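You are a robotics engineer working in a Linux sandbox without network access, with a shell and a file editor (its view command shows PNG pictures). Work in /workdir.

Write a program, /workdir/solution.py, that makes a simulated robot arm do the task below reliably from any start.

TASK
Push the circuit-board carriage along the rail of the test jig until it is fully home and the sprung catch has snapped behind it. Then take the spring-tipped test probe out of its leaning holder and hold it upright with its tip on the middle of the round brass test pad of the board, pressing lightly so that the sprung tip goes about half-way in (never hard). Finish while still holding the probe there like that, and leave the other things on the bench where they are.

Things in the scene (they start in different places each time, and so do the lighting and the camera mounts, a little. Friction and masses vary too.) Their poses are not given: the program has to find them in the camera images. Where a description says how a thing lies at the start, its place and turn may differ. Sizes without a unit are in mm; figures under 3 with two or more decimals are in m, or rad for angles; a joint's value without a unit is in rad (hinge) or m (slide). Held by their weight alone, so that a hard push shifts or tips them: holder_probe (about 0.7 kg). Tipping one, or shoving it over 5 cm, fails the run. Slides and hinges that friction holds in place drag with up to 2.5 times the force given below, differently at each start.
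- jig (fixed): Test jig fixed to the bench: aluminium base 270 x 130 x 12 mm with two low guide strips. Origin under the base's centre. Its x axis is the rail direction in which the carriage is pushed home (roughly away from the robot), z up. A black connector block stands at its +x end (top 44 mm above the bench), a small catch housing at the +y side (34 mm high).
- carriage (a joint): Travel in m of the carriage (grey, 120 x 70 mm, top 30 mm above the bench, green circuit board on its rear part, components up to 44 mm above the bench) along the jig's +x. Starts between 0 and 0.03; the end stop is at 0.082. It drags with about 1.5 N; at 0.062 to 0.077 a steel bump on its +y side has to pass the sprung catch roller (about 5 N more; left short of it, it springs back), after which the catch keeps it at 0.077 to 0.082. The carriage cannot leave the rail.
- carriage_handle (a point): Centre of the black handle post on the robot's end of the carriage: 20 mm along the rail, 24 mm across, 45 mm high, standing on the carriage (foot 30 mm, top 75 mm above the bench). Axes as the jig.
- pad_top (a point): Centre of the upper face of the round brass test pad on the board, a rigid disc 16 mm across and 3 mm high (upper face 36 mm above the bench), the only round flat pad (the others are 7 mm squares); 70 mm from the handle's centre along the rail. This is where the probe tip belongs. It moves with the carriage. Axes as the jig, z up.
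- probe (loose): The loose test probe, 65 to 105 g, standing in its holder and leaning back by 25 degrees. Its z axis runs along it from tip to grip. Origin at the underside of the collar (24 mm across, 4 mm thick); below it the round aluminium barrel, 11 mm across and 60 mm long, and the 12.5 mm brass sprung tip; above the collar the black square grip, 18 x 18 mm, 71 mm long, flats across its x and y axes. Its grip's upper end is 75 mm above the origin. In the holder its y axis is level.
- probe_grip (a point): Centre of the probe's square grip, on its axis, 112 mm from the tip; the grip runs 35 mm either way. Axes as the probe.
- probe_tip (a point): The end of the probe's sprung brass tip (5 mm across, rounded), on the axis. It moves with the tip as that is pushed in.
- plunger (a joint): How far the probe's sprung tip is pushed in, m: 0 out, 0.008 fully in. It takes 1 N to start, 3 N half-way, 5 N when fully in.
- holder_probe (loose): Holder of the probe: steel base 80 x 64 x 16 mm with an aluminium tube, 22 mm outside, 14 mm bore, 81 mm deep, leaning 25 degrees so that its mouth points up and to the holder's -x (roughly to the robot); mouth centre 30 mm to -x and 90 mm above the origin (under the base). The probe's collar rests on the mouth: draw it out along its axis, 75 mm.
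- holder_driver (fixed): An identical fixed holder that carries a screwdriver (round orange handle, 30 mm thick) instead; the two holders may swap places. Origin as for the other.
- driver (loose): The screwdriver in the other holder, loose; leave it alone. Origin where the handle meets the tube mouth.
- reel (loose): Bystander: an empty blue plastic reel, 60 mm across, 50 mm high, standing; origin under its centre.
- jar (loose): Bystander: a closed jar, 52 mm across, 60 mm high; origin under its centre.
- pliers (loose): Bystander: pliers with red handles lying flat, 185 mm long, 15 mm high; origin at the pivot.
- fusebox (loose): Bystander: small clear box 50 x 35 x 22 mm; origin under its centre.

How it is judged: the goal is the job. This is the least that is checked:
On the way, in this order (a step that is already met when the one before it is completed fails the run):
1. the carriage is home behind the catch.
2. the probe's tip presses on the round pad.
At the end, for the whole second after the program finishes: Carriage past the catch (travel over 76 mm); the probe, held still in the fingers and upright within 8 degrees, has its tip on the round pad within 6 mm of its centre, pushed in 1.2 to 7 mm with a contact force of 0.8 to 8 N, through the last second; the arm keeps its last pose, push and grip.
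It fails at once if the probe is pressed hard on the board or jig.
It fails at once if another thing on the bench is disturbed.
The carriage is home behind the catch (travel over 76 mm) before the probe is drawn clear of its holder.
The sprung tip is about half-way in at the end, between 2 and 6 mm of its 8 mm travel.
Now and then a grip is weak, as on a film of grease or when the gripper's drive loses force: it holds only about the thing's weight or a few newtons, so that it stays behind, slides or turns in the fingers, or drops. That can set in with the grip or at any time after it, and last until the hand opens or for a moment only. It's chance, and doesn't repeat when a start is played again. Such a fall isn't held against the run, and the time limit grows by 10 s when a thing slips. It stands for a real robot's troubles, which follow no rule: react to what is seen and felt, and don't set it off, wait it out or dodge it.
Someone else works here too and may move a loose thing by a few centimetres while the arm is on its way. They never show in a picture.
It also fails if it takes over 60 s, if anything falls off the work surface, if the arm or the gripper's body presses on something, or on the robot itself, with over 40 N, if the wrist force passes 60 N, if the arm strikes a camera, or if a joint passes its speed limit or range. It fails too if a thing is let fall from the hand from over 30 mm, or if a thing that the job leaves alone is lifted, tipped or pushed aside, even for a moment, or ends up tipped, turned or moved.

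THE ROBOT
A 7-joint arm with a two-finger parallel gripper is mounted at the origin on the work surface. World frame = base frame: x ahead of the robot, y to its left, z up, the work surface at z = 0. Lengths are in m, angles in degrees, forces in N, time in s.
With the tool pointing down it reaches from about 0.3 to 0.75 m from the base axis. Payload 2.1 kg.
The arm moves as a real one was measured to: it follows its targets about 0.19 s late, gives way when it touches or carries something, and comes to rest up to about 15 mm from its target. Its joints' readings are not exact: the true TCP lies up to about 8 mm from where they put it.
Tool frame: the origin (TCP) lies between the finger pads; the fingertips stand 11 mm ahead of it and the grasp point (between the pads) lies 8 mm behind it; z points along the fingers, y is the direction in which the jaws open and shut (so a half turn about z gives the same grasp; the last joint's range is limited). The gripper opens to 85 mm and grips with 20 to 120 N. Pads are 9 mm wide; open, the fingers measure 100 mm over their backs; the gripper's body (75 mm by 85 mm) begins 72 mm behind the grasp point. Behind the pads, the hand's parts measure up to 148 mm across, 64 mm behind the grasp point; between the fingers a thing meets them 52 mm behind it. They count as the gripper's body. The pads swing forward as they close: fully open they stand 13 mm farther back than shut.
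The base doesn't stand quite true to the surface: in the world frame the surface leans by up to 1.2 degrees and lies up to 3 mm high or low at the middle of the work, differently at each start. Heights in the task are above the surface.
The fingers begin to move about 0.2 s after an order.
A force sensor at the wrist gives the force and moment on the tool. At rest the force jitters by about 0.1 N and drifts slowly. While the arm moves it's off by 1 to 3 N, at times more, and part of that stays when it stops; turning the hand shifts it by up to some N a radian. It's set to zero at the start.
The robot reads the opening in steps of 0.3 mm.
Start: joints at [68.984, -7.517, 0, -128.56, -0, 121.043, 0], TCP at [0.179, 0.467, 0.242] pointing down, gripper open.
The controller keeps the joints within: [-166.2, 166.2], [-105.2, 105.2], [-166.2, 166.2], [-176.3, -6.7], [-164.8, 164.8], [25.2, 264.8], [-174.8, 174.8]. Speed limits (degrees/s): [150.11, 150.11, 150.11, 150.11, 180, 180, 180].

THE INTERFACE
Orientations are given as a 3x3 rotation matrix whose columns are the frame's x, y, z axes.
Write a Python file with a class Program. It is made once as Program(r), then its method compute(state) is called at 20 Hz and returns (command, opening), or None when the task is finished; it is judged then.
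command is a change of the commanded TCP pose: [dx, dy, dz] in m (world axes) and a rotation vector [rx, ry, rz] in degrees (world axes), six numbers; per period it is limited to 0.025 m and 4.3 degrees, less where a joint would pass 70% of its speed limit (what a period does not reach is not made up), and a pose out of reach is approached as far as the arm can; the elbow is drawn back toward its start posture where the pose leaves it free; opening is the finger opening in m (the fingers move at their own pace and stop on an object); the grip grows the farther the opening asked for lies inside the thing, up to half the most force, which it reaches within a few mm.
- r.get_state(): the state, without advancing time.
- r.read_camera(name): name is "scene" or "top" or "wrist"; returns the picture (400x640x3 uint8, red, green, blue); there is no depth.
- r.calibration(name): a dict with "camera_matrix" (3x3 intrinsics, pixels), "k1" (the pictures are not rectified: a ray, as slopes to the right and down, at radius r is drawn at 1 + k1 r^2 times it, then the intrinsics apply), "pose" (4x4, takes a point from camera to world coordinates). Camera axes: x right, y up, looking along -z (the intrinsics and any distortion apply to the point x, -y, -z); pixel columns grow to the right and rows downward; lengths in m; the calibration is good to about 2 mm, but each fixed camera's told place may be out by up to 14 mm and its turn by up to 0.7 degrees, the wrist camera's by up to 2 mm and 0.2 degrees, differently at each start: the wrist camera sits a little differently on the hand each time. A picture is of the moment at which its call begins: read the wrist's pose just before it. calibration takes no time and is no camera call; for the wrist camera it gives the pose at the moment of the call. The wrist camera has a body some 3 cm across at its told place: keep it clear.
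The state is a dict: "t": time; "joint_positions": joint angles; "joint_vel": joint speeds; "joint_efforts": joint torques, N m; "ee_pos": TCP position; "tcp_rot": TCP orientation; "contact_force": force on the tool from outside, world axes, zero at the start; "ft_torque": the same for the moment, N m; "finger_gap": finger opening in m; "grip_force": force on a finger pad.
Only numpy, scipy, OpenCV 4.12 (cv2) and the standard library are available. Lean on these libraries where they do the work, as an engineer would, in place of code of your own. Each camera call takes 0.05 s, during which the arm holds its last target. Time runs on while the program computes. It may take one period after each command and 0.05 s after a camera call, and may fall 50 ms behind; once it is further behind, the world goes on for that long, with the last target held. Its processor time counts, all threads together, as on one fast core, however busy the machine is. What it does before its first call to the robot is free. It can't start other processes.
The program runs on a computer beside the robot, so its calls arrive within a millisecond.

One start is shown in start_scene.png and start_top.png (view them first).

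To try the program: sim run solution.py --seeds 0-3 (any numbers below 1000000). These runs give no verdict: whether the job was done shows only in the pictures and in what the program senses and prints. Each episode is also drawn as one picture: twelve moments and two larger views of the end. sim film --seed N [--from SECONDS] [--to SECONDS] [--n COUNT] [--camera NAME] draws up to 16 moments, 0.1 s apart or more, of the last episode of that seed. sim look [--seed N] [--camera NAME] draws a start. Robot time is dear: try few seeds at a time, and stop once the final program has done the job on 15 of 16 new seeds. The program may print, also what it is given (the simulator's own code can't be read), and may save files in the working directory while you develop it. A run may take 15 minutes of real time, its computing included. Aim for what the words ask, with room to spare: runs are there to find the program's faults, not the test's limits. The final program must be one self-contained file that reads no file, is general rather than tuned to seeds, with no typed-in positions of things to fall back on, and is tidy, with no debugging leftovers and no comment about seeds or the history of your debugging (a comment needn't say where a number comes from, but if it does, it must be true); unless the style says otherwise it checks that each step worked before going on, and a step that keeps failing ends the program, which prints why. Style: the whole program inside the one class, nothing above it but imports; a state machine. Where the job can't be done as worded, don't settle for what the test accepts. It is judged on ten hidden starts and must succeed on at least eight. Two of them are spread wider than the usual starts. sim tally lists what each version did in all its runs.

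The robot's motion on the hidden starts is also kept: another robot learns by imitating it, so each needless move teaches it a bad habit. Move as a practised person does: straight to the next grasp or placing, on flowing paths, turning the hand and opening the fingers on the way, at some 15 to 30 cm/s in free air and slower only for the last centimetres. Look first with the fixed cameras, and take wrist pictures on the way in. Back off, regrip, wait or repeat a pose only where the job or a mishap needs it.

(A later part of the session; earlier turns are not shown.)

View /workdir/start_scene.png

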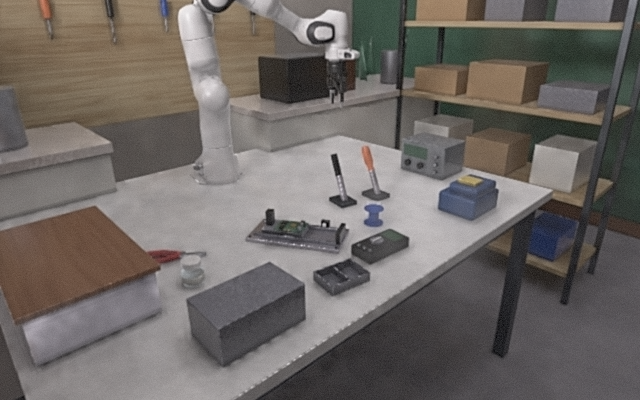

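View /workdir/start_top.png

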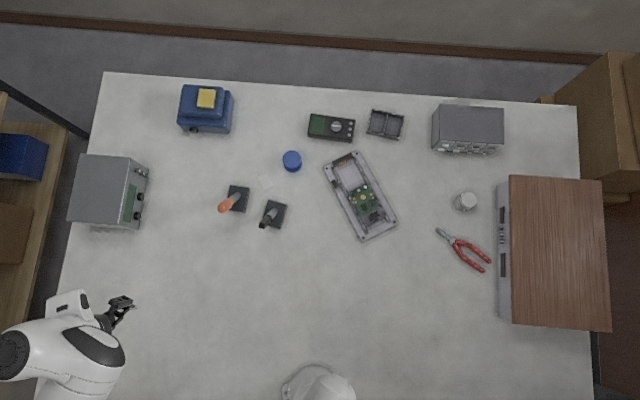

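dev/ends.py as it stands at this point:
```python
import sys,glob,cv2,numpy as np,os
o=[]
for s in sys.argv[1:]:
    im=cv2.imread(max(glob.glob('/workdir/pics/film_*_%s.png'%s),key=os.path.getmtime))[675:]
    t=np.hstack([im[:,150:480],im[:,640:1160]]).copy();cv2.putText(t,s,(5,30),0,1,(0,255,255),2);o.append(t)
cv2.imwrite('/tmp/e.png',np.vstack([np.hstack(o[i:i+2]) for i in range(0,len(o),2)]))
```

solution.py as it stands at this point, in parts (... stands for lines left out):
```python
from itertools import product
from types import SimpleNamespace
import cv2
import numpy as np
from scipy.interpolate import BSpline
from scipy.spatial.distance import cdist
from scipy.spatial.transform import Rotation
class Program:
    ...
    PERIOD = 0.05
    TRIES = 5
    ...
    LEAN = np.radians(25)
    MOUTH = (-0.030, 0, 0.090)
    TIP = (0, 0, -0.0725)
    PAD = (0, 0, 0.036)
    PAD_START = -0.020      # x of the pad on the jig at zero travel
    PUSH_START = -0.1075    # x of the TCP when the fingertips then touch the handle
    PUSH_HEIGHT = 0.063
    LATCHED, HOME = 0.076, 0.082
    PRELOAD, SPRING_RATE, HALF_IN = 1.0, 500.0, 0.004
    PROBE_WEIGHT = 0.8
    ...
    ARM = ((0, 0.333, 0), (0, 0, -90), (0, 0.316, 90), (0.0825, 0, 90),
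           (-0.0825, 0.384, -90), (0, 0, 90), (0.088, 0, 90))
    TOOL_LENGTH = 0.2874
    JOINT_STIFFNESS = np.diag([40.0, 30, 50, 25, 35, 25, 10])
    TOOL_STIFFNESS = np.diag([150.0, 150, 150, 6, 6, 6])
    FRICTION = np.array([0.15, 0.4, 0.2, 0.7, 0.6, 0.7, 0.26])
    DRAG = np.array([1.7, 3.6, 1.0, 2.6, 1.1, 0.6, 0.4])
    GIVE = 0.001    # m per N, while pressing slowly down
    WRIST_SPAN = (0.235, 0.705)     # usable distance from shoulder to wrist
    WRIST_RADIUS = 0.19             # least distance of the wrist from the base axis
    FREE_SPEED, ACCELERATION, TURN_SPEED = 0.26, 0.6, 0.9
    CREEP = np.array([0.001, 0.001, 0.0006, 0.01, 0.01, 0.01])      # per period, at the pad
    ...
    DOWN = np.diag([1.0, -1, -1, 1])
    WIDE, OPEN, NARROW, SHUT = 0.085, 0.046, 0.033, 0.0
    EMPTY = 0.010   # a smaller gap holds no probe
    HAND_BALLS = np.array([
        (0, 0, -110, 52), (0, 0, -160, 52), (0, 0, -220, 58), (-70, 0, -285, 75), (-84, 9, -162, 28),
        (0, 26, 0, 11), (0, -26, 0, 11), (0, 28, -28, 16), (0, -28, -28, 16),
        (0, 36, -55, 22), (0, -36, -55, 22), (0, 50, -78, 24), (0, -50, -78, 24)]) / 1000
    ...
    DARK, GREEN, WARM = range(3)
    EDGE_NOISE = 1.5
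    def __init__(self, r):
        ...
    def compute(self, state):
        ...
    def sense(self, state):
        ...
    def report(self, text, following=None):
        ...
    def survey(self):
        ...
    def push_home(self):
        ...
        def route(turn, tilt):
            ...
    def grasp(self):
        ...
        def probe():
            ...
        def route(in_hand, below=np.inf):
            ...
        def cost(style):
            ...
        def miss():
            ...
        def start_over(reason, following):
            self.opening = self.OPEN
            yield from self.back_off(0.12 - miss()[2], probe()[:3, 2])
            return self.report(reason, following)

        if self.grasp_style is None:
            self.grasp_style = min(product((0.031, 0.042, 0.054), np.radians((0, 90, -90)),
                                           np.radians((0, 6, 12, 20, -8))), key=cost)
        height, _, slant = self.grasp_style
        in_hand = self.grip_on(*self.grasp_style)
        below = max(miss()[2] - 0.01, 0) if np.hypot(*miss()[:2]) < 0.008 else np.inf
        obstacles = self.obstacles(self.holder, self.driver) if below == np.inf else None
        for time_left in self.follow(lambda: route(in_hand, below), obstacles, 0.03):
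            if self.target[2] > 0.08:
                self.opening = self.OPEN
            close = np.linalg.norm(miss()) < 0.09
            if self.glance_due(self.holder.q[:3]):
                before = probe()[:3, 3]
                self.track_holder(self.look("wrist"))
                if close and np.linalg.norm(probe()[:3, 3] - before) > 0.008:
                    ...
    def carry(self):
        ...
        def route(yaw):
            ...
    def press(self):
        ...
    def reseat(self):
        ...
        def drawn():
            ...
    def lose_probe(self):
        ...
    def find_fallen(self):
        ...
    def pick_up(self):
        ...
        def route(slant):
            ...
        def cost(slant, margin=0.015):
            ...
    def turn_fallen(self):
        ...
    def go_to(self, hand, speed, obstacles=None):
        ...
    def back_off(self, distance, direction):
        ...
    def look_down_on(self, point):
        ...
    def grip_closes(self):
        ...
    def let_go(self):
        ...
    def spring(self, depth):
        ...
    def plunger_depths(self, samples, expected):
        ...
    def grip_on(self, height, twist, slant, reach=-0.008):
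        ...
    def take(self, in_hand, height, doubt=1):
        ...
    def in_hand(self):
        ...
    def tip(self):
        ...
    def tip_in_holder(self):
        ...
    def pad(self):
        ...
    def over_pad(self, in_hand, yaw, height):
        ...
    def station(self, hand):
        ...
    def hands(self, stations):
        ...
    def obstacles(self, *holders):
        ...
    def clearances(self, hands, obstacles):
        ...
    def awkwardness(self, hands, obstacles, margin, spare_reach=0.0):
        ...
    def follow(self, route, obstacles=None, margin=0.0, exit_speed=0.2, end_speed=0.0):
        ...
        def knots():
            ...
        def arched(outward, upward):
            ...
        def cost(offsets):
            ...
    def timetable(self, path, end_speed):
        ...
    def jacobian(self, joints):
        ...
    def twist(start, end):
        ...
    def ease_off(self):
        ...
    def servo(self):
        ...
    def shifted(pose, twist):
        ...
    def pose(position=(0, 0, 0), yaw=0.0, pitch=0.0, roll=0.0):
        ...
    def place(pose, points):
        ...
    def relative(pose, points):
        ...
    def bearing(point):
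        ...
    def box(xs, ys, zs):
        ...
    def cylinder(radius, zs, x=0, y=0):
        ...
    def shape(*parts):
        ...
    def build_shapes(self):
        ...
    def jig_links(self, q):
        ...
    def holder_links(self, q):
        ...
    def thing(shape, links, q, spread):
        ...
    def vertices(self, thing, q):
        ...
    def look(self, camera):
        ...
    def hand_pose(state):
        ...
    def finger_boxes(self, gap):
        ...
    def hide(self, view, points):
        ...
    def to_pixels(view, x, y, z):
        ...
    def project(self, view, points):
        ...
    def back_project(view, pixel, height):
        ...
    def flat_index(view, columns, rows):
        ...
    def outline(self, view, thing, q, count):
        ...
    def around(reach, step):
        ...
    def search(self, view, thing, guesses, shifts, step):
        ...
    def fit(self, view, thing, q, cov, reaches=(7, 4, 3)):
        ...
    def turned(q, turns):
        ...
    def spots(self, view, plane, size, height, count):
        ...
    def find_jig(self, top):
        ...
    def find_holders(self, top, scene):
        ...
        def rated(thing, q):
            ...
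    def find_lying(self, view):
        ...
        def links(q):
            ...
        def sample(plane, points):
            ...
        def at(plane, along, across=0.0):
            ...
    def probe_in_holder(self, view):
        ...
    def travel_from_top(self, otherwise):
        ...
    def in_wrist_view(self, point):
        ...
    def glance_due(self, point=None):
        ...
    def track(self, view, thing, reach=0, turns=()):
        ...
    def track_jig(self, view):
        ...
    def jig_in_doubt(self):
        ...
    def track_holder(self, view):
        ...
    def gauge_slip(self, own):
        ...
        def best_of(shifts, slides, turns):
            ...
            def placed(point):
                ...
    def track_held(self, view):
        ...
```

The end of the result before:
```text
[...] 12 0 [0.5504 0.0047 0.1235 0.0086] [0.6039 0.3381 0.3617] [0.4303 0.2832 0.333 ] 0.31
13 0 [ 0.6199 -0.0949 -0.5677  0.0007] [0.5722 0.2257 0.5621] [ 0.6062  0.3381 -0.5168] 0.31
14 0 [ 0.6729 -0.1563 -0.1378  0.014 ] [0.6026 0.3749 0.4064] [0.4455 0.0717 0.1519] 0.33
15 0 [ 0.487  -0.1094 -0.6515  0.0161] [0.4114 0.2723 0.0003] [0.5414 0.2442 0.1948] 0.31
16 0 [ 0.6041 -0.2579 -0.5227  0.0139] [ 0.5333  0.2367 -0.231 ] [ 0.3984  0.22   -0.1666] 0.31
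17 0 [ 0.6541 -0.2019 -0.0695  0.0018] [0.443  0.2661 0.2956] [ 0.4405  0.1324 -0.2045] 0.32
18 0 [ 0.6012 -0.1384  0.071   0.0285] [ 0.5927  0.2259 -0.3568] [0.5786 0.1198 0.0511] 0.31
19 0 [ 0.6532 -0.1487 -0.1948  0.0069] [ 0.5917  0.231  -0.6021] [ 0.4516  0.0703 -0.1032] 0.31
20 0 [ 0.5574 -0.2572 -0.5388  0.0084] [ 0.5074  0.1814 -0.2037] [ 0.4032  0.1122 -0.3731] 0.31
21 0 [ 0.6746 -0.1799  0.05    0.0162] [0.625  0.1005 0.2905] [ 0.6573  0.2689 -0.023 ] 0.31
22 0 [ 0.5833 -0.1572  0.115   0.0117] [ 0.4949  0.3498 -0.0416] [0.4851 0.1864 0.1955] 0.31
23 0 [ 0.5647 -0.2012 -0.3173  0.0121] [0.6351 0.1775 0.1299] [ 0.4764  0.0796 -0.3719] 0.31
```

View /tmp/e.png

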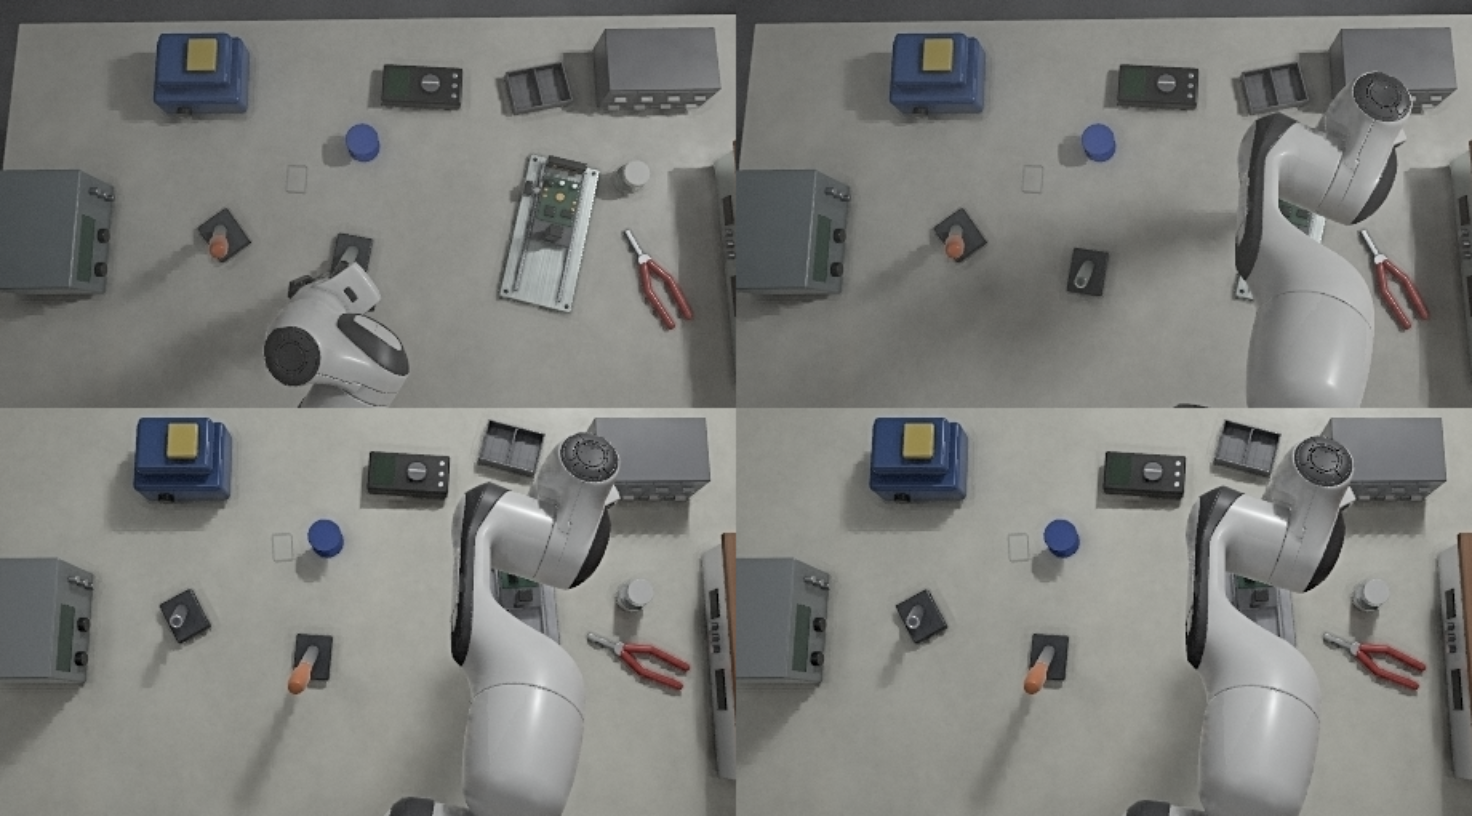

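```bash
cd /workdir && sed -i 's/np.linalg.norm(probe()\[:3, 3\] - before) > 0.008/np.linalg.norm(probe()[:3, 3] - before) > 0.011/' solution.py && for s in 206 300-304; do sim run solution.py --seeds $s | sed 's/(forces smoothed.*limit)//' | grep -v -e printed -e drawn,; done; python3 dev/ends.py 206 300 301 302 303 304; sim tally | tail -1
```

View /tmp/e.png

```text
seed 206: ran (18.91 s, 0.31 s of it while the program computed)
  peaks : {'wrist_N': 20.88, 'joint_speed': 0.47}
      6.0 s: the carriage is at its end stop
     10.0 s: the probe is gripped
     17.6 s: done: tip 3.6 mm in, 2.9 N, 0.1 mm from the pad's centre, lean 0.0 deg, carriage at 81 mm
1 run
seed 300: ran (18.3 s, 0.3 s of it while the program computed)
  peaks : {'wrist_N': 17.08, 'joint_speed': 0.42}
      6.0 s: the carriage is at its end stop
      9.8 s: the probe is gripped
     17.0 s: done: tip 3.5 mm in, 2.8 N, 0.1 mm from the pad's centre, lean 0.0 deg, carriage at 81 mm
seed 301: ran (18.6 s, 0.3 s of it while the program computed)
  peaks : {'wrist_N': 17.97, 'joint_speed': 0.7}
      5.8 s: the carriage is at its end stop
     10.3 s: the probe is gripped
     17.3 s: done: tip 3.5 mm in, 2.7 N, 0.2 mm from the pad's centre, lean 0.0 deg, carriage at 81 mm
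seed 302: ran (18.95 s, 0.3 s of it while the program computed)
  peaks : {'wrist_N': 21.11, 'joint_speed': 0.65}
      6.0 s: the carriage is at its end stop
     10.5 s: the probe is gripped
     17.6 s: done: tip 3.5 mm in, 2.6 N, 0.4 mm from the pad's centre, lean 0.0 deg, carriage at 81 mm
seed 303: ran (19.81 s, 0.31 s of it while the program computed)
  peaks : {'wrist_N': 17.8, 'joint_speed': 0.51}
      6.2 s: the carriage is at its end stop
     10.6 s: the probe is gripped
     18.5 s: done: tip 3.6 mm in, 2.8 N, 0.2 mm from the pad's centre, lean 0.0 deg, carriage at 81 mm
seed 304: ran (20.53 s, 0.28 s of it while the program computed)
  peaks : {'wrist_N': 17.39, 'joint_speed': 0.47}
      6.1 s: the carriage is at its end stop
     11.0 s: the probe is gripped
     19.2 s: done: tip 3.7 mm in, 2.7 N, 0.1 mm from the pad's centre, lean 0.0 deg, carriage at 81 mm
5 run
version 31, solution.py as it stands: 6 runs, on seeds 206,300-304; peak wrist force 21 N, highest fall 0 mm, largest shift of a thing to be left alone 1 mm
```

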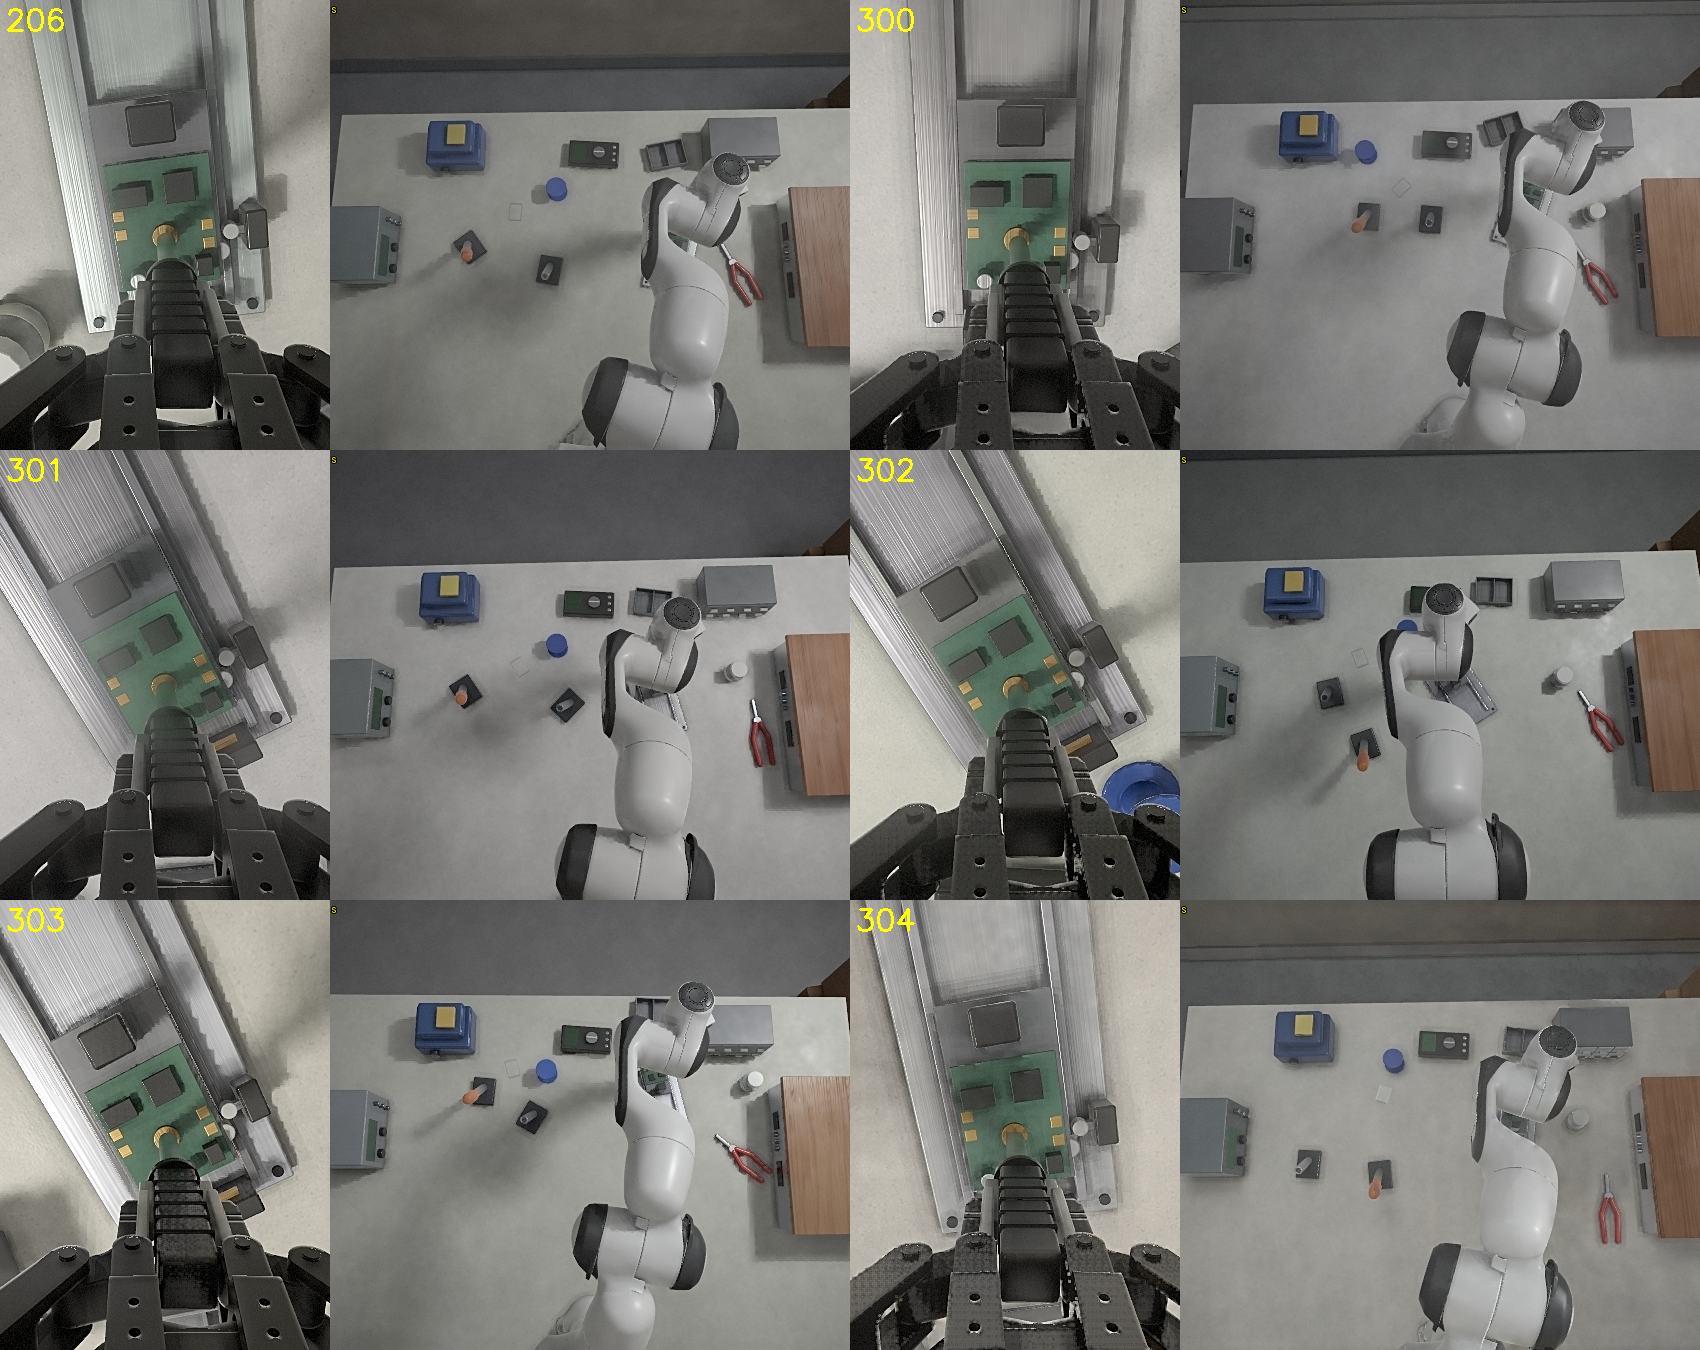

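```bash
cd /workdir && sim run solution.py --seeds 305-310 | sed 's/(forces smoothed.*limit)//' | grep -v -e printed -e drawn,; python3 dev/ends.py 305 306 307 308 309 310; sim tally | tail -1
```

View /tmp/e.png

```text
seed 305: ran (18.55 s, 0.3 s of it while the program computed)
  peaks : {'wrist_N': 19.67, 'joint_speed': 0.48}
      6.0 s: the carriage is at its end stop
     10.3 s: the probe is gripped
     17.2 s: done: tip 3.6 mm in, 2.8 N, 0.2 mm from the pad's centre, lean 0.0 deg, carriage at 81 mm
seed 306: ran (19.1 s, 0.3 s of it while the program computed)
  peaks : {'wrist_N': 21.33, 'joint_speed': 0.58}
      6.2 s: the carriage is at its end stop
     10.4 s: the probe is gripped
     17.8 s: done: tip 3.6 mm in, 2.9 N, 1.3 mm from the pad's centre, lean 0.2 deg, carriage at 81 mm
seed 307: ran (20.04 s, 0.29 s of it while the program computed)
  peaks : {'wrist_N': 18.13, 'joint_speed': 0.42}
      6.3 s: the carriage is at its end stop
     10.6 s: the probe is gripped
     18.7 s: done: tip 3.6 mm in, 2.9 N, 0.2 mm from the pad's centre, lean 0.0 deg, carriage at 82 mm
seed 308: ran (19.6 s, 0.3 s of it while the program computed)
  peaks : {'wrist_N': 17.95, 'joint_speed': 0.42}
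      6.0 s: the carriage is at its end stop
     10.2 s: the probe is gripped
     18.3 s: done: tip 3.5 mm in, 2.7 N, 0.0 mm from the pad's centre, lean 0.0 deg, carriage at 81 mm
seed 309: ran (18.43 s, 0.28 s of it while the program computed)
  peaks : {'wrist_N': 20.99, 'joint_speed': 0.6}
      5.9 s: the carriage is at its end stop
     10.4 s: the probe is gripped
     17.1 s: done: tip 3.7 mm in, 2.9 N, 0.6 mm from the pad's centre, lean 0.1 deg, carriage at 81 mm
seed 310: ran (18.03 s, 0.28 s of it while the program computed)
  peaks : {'wrist_N': 25.9, 'joint_speed': 0.51}
      5.6 s: the carriage is at its end stop
      9.3 s: the probe is gripped
     16.7 s: done: tip 3.6 mm in, 2.9 N, 0.1 mm from the pad's centre, lean 0.0 deg, carriage at 81 mm
6 run
version 31, solution.py as it stands: 12 runs, on seeds 206,300-310; peak wrist force 26 N, highest fall 0 mm, largest shift of a thing to be left alone 3 mm
```

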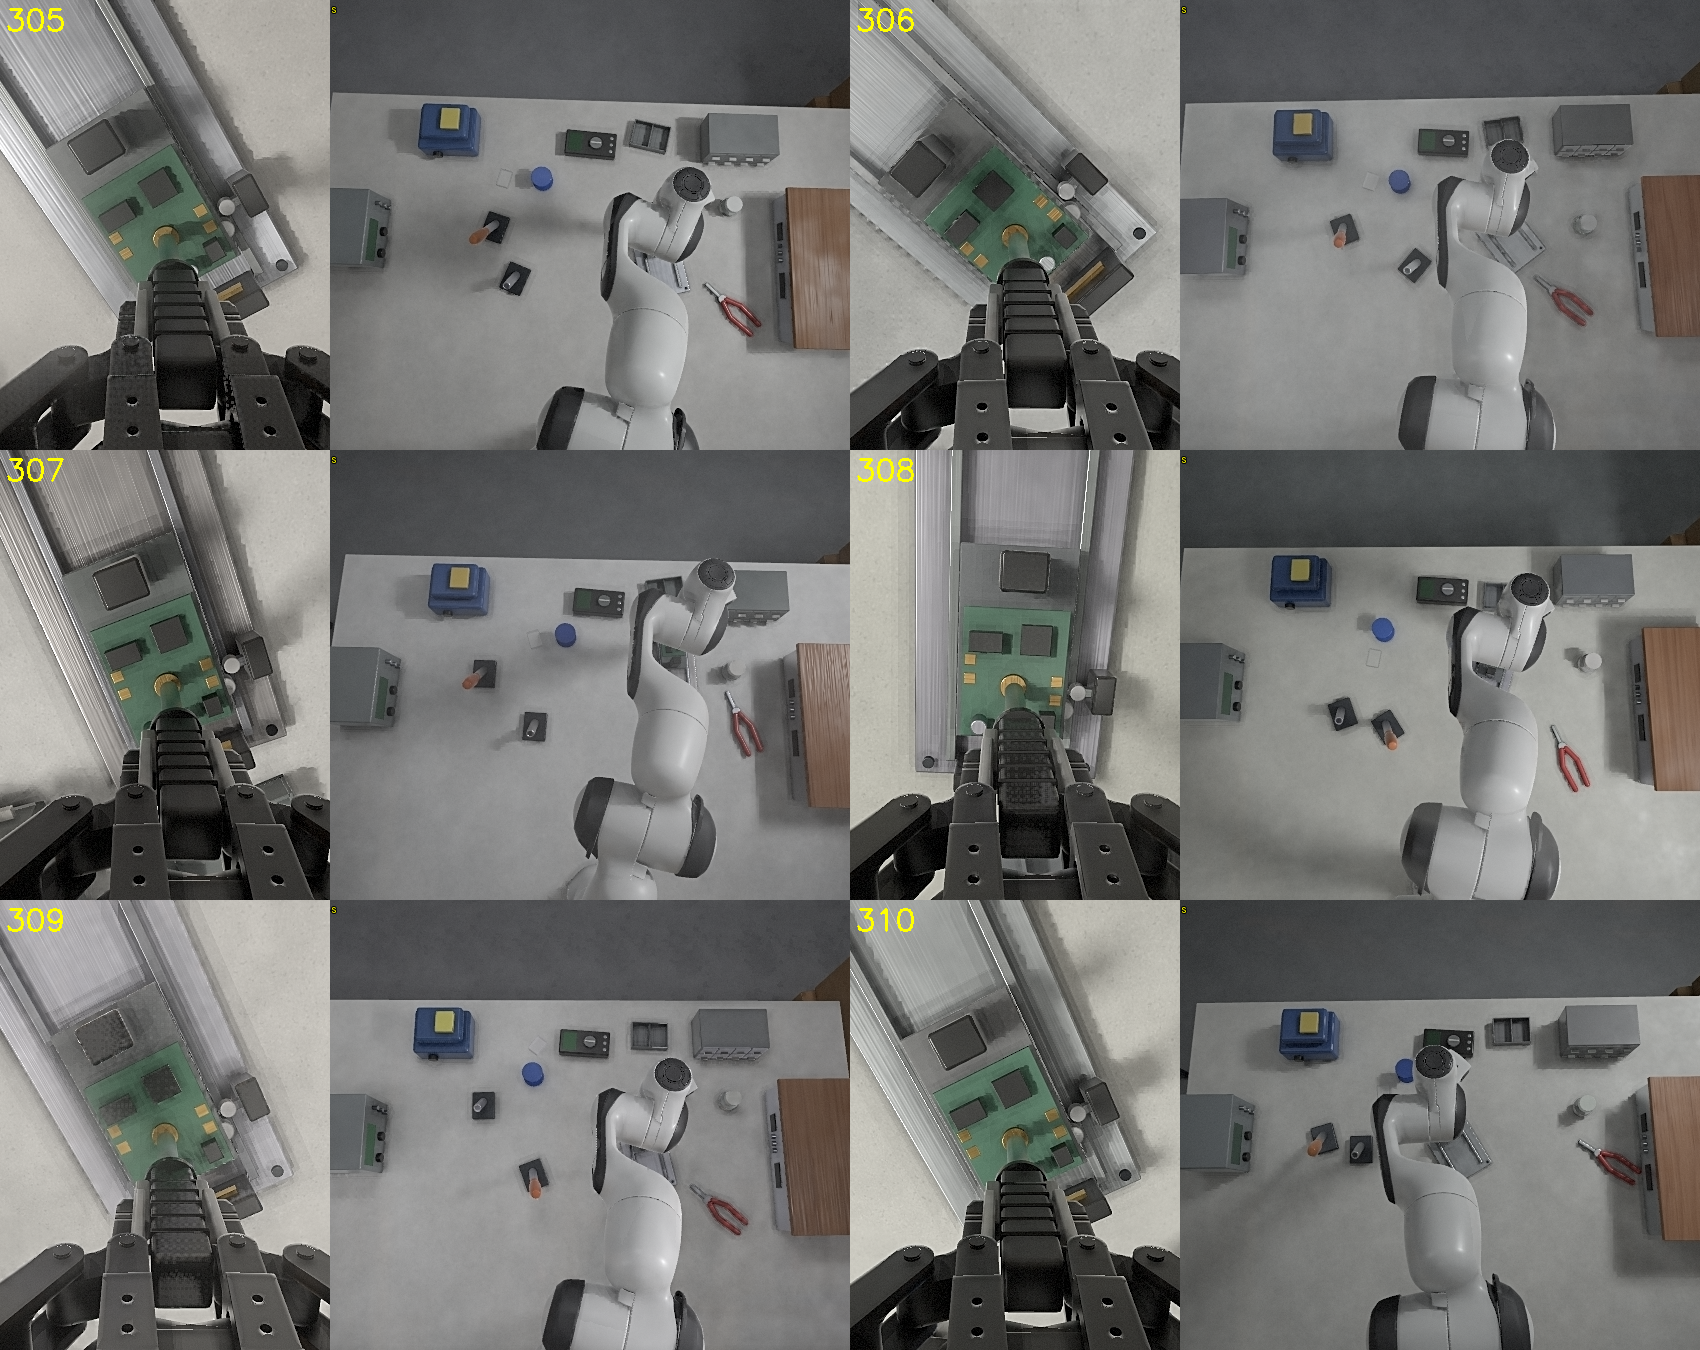

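```bash
cd /workdir && sim run solution.py --seeds 311-315 | sed 's/(forces smoothed.*limit)//' | grep -v -e printed -e drawn,; python3 dev/ends.py 311 312 313 314 315 315; sim tally | cut -c1-175; grep -n -i -e dbg -e seed solution.py; head -12 solution.py; wc -l solution.py
```

View /tmp/e.png

```text
seed 311: ran (19.88 s, 0.28 s of it while the program computed)
  peaks : {'wrist_N': 23.22, 'joint_speed': 0.38}
      6.1 s: the carriage is at its end stop
      9.7 s: the probe is gripped
     10.3 s: the probe slips while it is drawn
     12.5 s: the probe is gripped
     18.6 s: done: tip 3.6 mm in, 2.8 N, 0.6 mm from the pad's centre, lean 0.1 deg, carriage at 81 mm
seed 312: ran (18.97 s, 0.28 s of it while the program computed)
  peaks : {'wrist_N': 21.81, 'joint_speed': 0.38}
      6.0 s: the carriage is at its end stop
     10.8 s: the probe is gripped
     17.7 s: done: tip 3.9 mm in, 2.9 N, 0.4 mm from the pad's centre, lean 0.0 deg, carriage at 82 mm
seed 313: ran (19.59 s, 0.29 s of it while the program computed)
  peaks : {'wrist_N': 21.41, 'joint_speed': 0.58}
      6.4 s: the carriage is at its end stop
     10.5 s: the probe is gripped
     18.3 s: done: tip 3.6 mm in, 2.9 N, 0.1 mm from the pad's centre, lean 0.0 deg, carriage at 82 mm
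seed 314: ran (18.93 s, 0.28 s of it while the program computed)
  peaks : {'wrist_N': 15.24, 'joint_speed': 0.51}
      6.6 s: the carriage is at its end stop
     10.2 s: the probe is gripped
     17.6 s: done: tip 3.6 mm in, 2.7 N, 0.1 mm from the pad's centre, lean 0.0 deg, carriage at 82 mm
seed 315: ran (17.99 s, 0.29 s of it while the program computed)
  peaks : {'wrist_N': 22.44, 'joint_speed': 0.35}
      5.1 s: the carriage is at its end stop
      8.8 s: the probe is gripped
     16.7 s: done: tip 3.6 mm in, 2.8 N, 0.1 mm from the pad's centre, lean 0.0 deg, carriage at 81 mm
5 run
versions 1-19: 56 runs
version 20, dev/logged.py: 1 runs, on seeds 22; peak wrist force 20 N, highest fall 0 mm, largest shift of a thing to be left alone 1 mm
version 21, dev/logged.py: 1 runs, on seeds 24; peak wrist force 35 N, highest fall 101 mm, largest shift of a thing to be left alone 1 mm
version 22, dev/logged.py: 1 runs, on seeds 24; peak wrist force 18 N, highest fall 113 mm, largest shift of a thing to be left alone 1 mm
version 23, solution.py: 16 runs, on seeds 100-115; peak wrist force 26 N, highest fall 0 mm, largest shift of a thing to be left alone 2 mm
version 24, dev/logged.py: 2 runs, on seeds 112-113; peak wrist force 22 N, highest fall 0 mm, largest shift of a thing to be left alone 2 mm
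version 25, dev/logged.py: 1 runs, on seeds 113; peak wrist force 14 N, highest fall 0 mm, largest shift of a thing to be left alone 1 mm
version 26, dev/logged.py: 1 runs, on seeds 24; peak wrist force 18 N, highest fall 113 mm, largest shift of a thing to be left alone 1 mm
version 27, dev/logged.py: 1 runs, on seeds 24; peak wrist force 18 N, highest fall 108 mm, largest shift of a thing to be left alone 2 mm
version 28, dev/logged.py: 1 runs, on seeds 24; peak wrist force 22 N, highest fall 96 mm, largest shift of a thing to be left alone 2 mm
version 29, solution.py: 12 runs, on seeds 200-211; peak wrist force 23 N, highest fall 0 mm, largest shift of a thing to be left alone 26 mm
version 30, dev/logged.py: 2 runs, on seeds 206-207; peak wrist force 21 N, highest fall 0 mm, largest shift of a thing to be left alone 2 mm
version 31, solution.py as it stands: 17 runs, on seeds 206,300-315; peak wrist force 26 N, highest fall 0 mm, largest shift of a thing to be left alone 3 mm
from itertools import product
from types import SimpleNamespace

import cv2
import numpy as np
from scipy.interpolate import BSpline
from scipy.spatial.distance import cdist
from scipy.spatial.transform import Rotation


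class Program:
    """Pushes the carriage home, then holds the test probe on the board's round pad.
1104 solution.py
```

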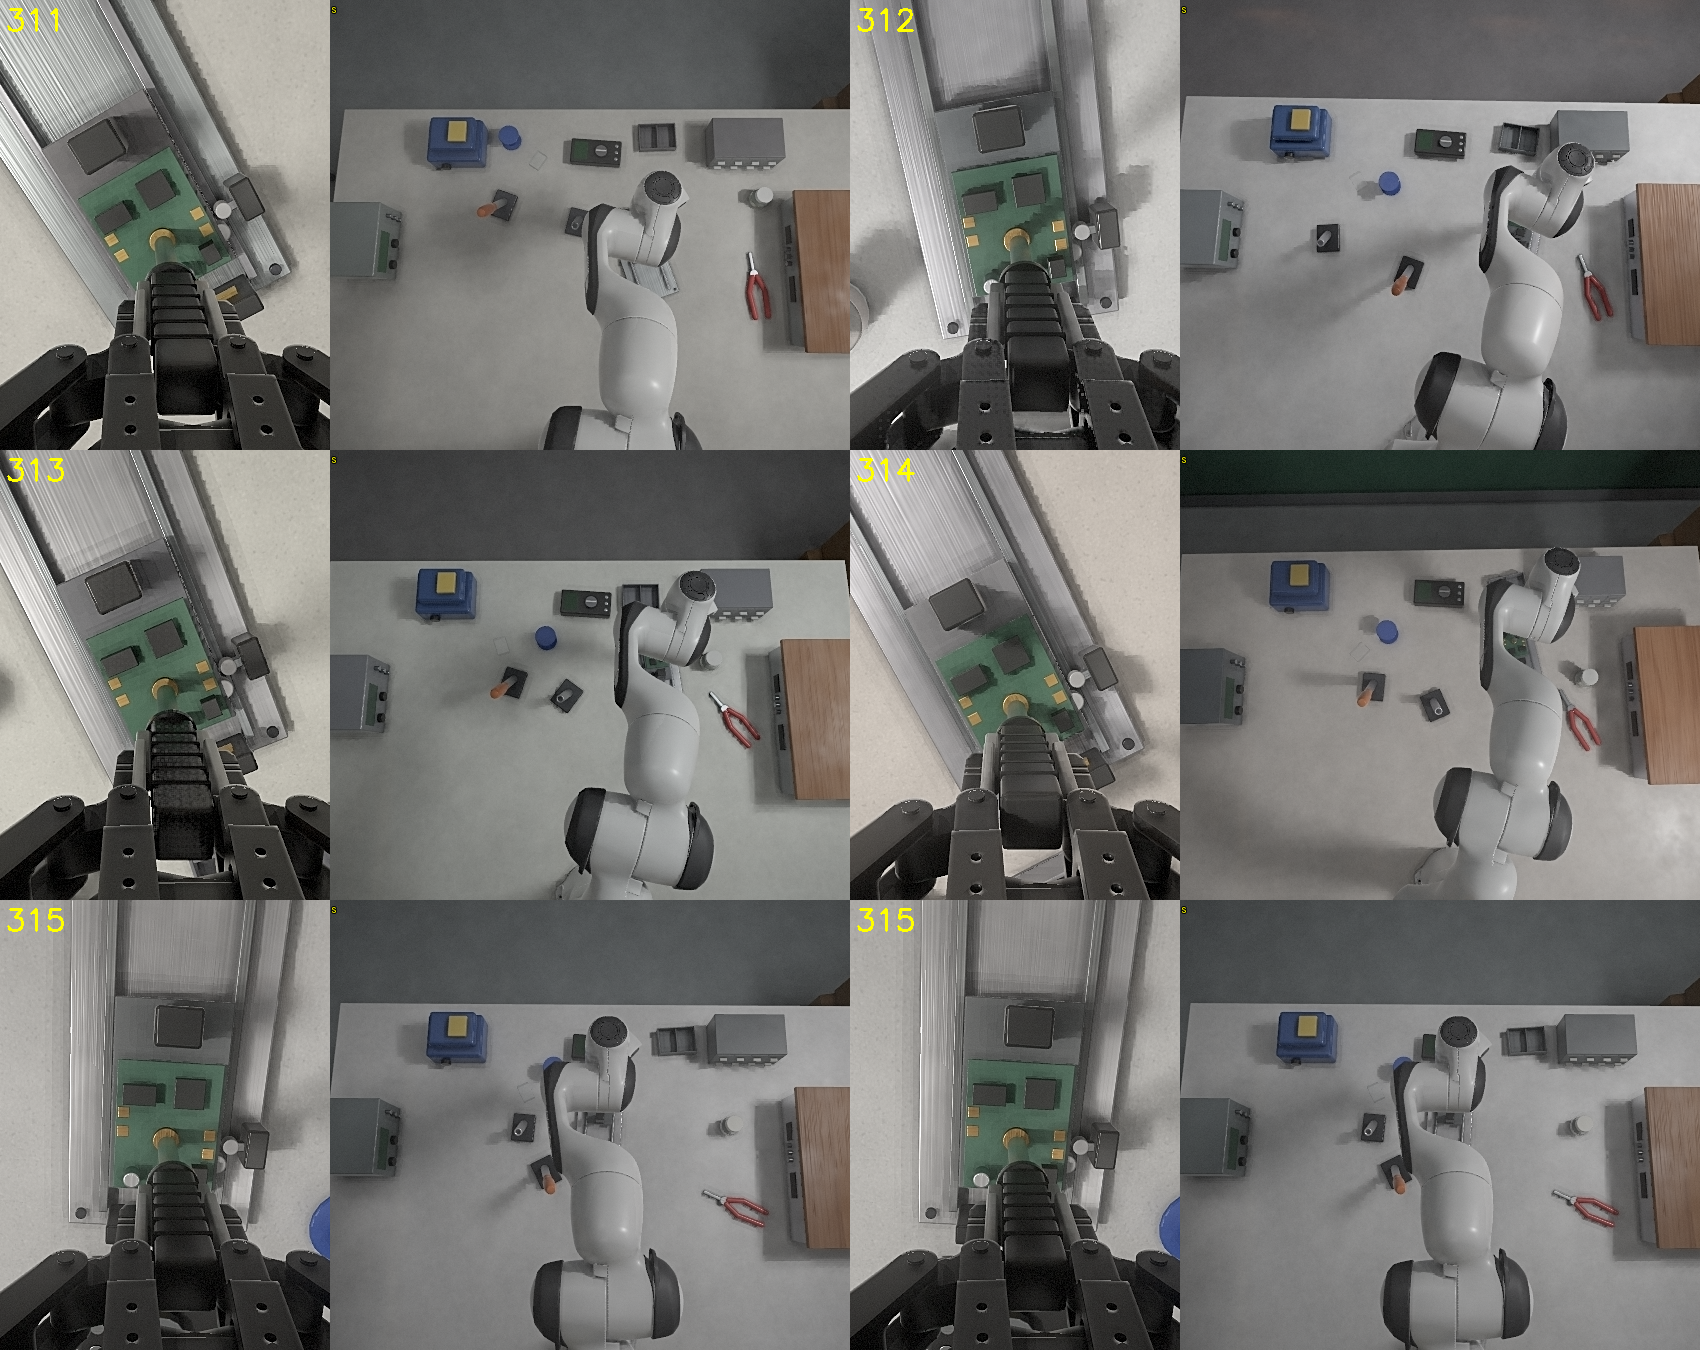

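```bash
cd /workdir && cp $(sim film --seed 311 --from 9.6 --to 12.9 --n 12 --camera wrist | sed 's/picture: //') /tmp/e.png
```

View /tmp/e.png

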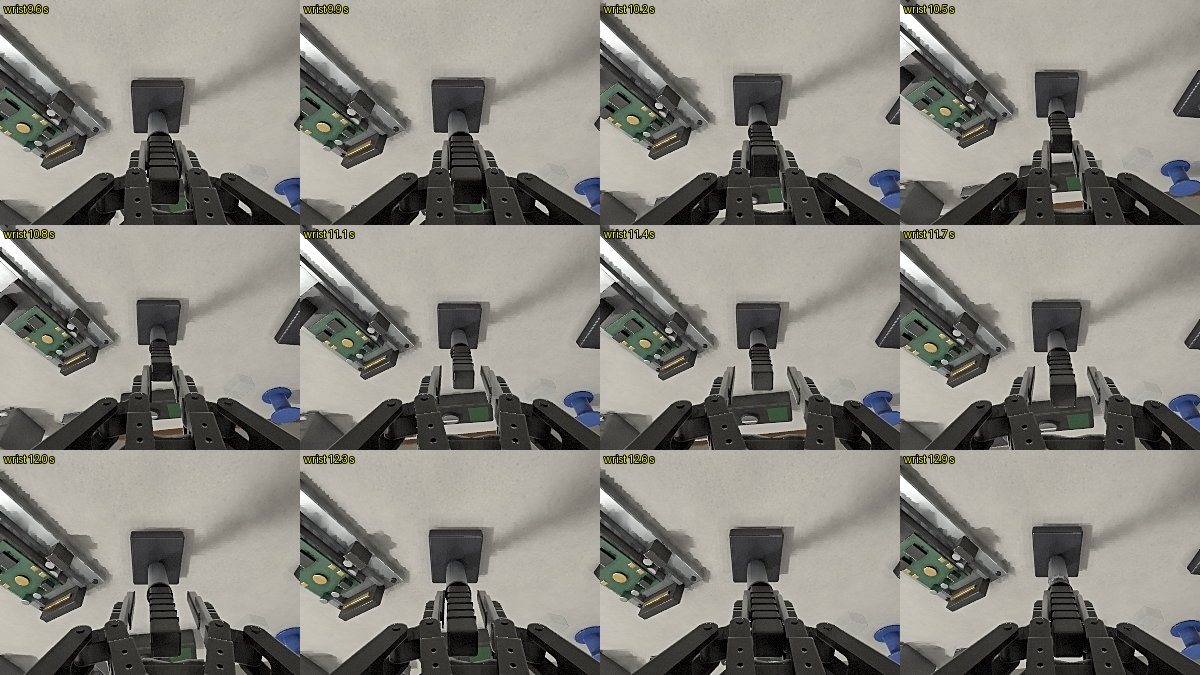

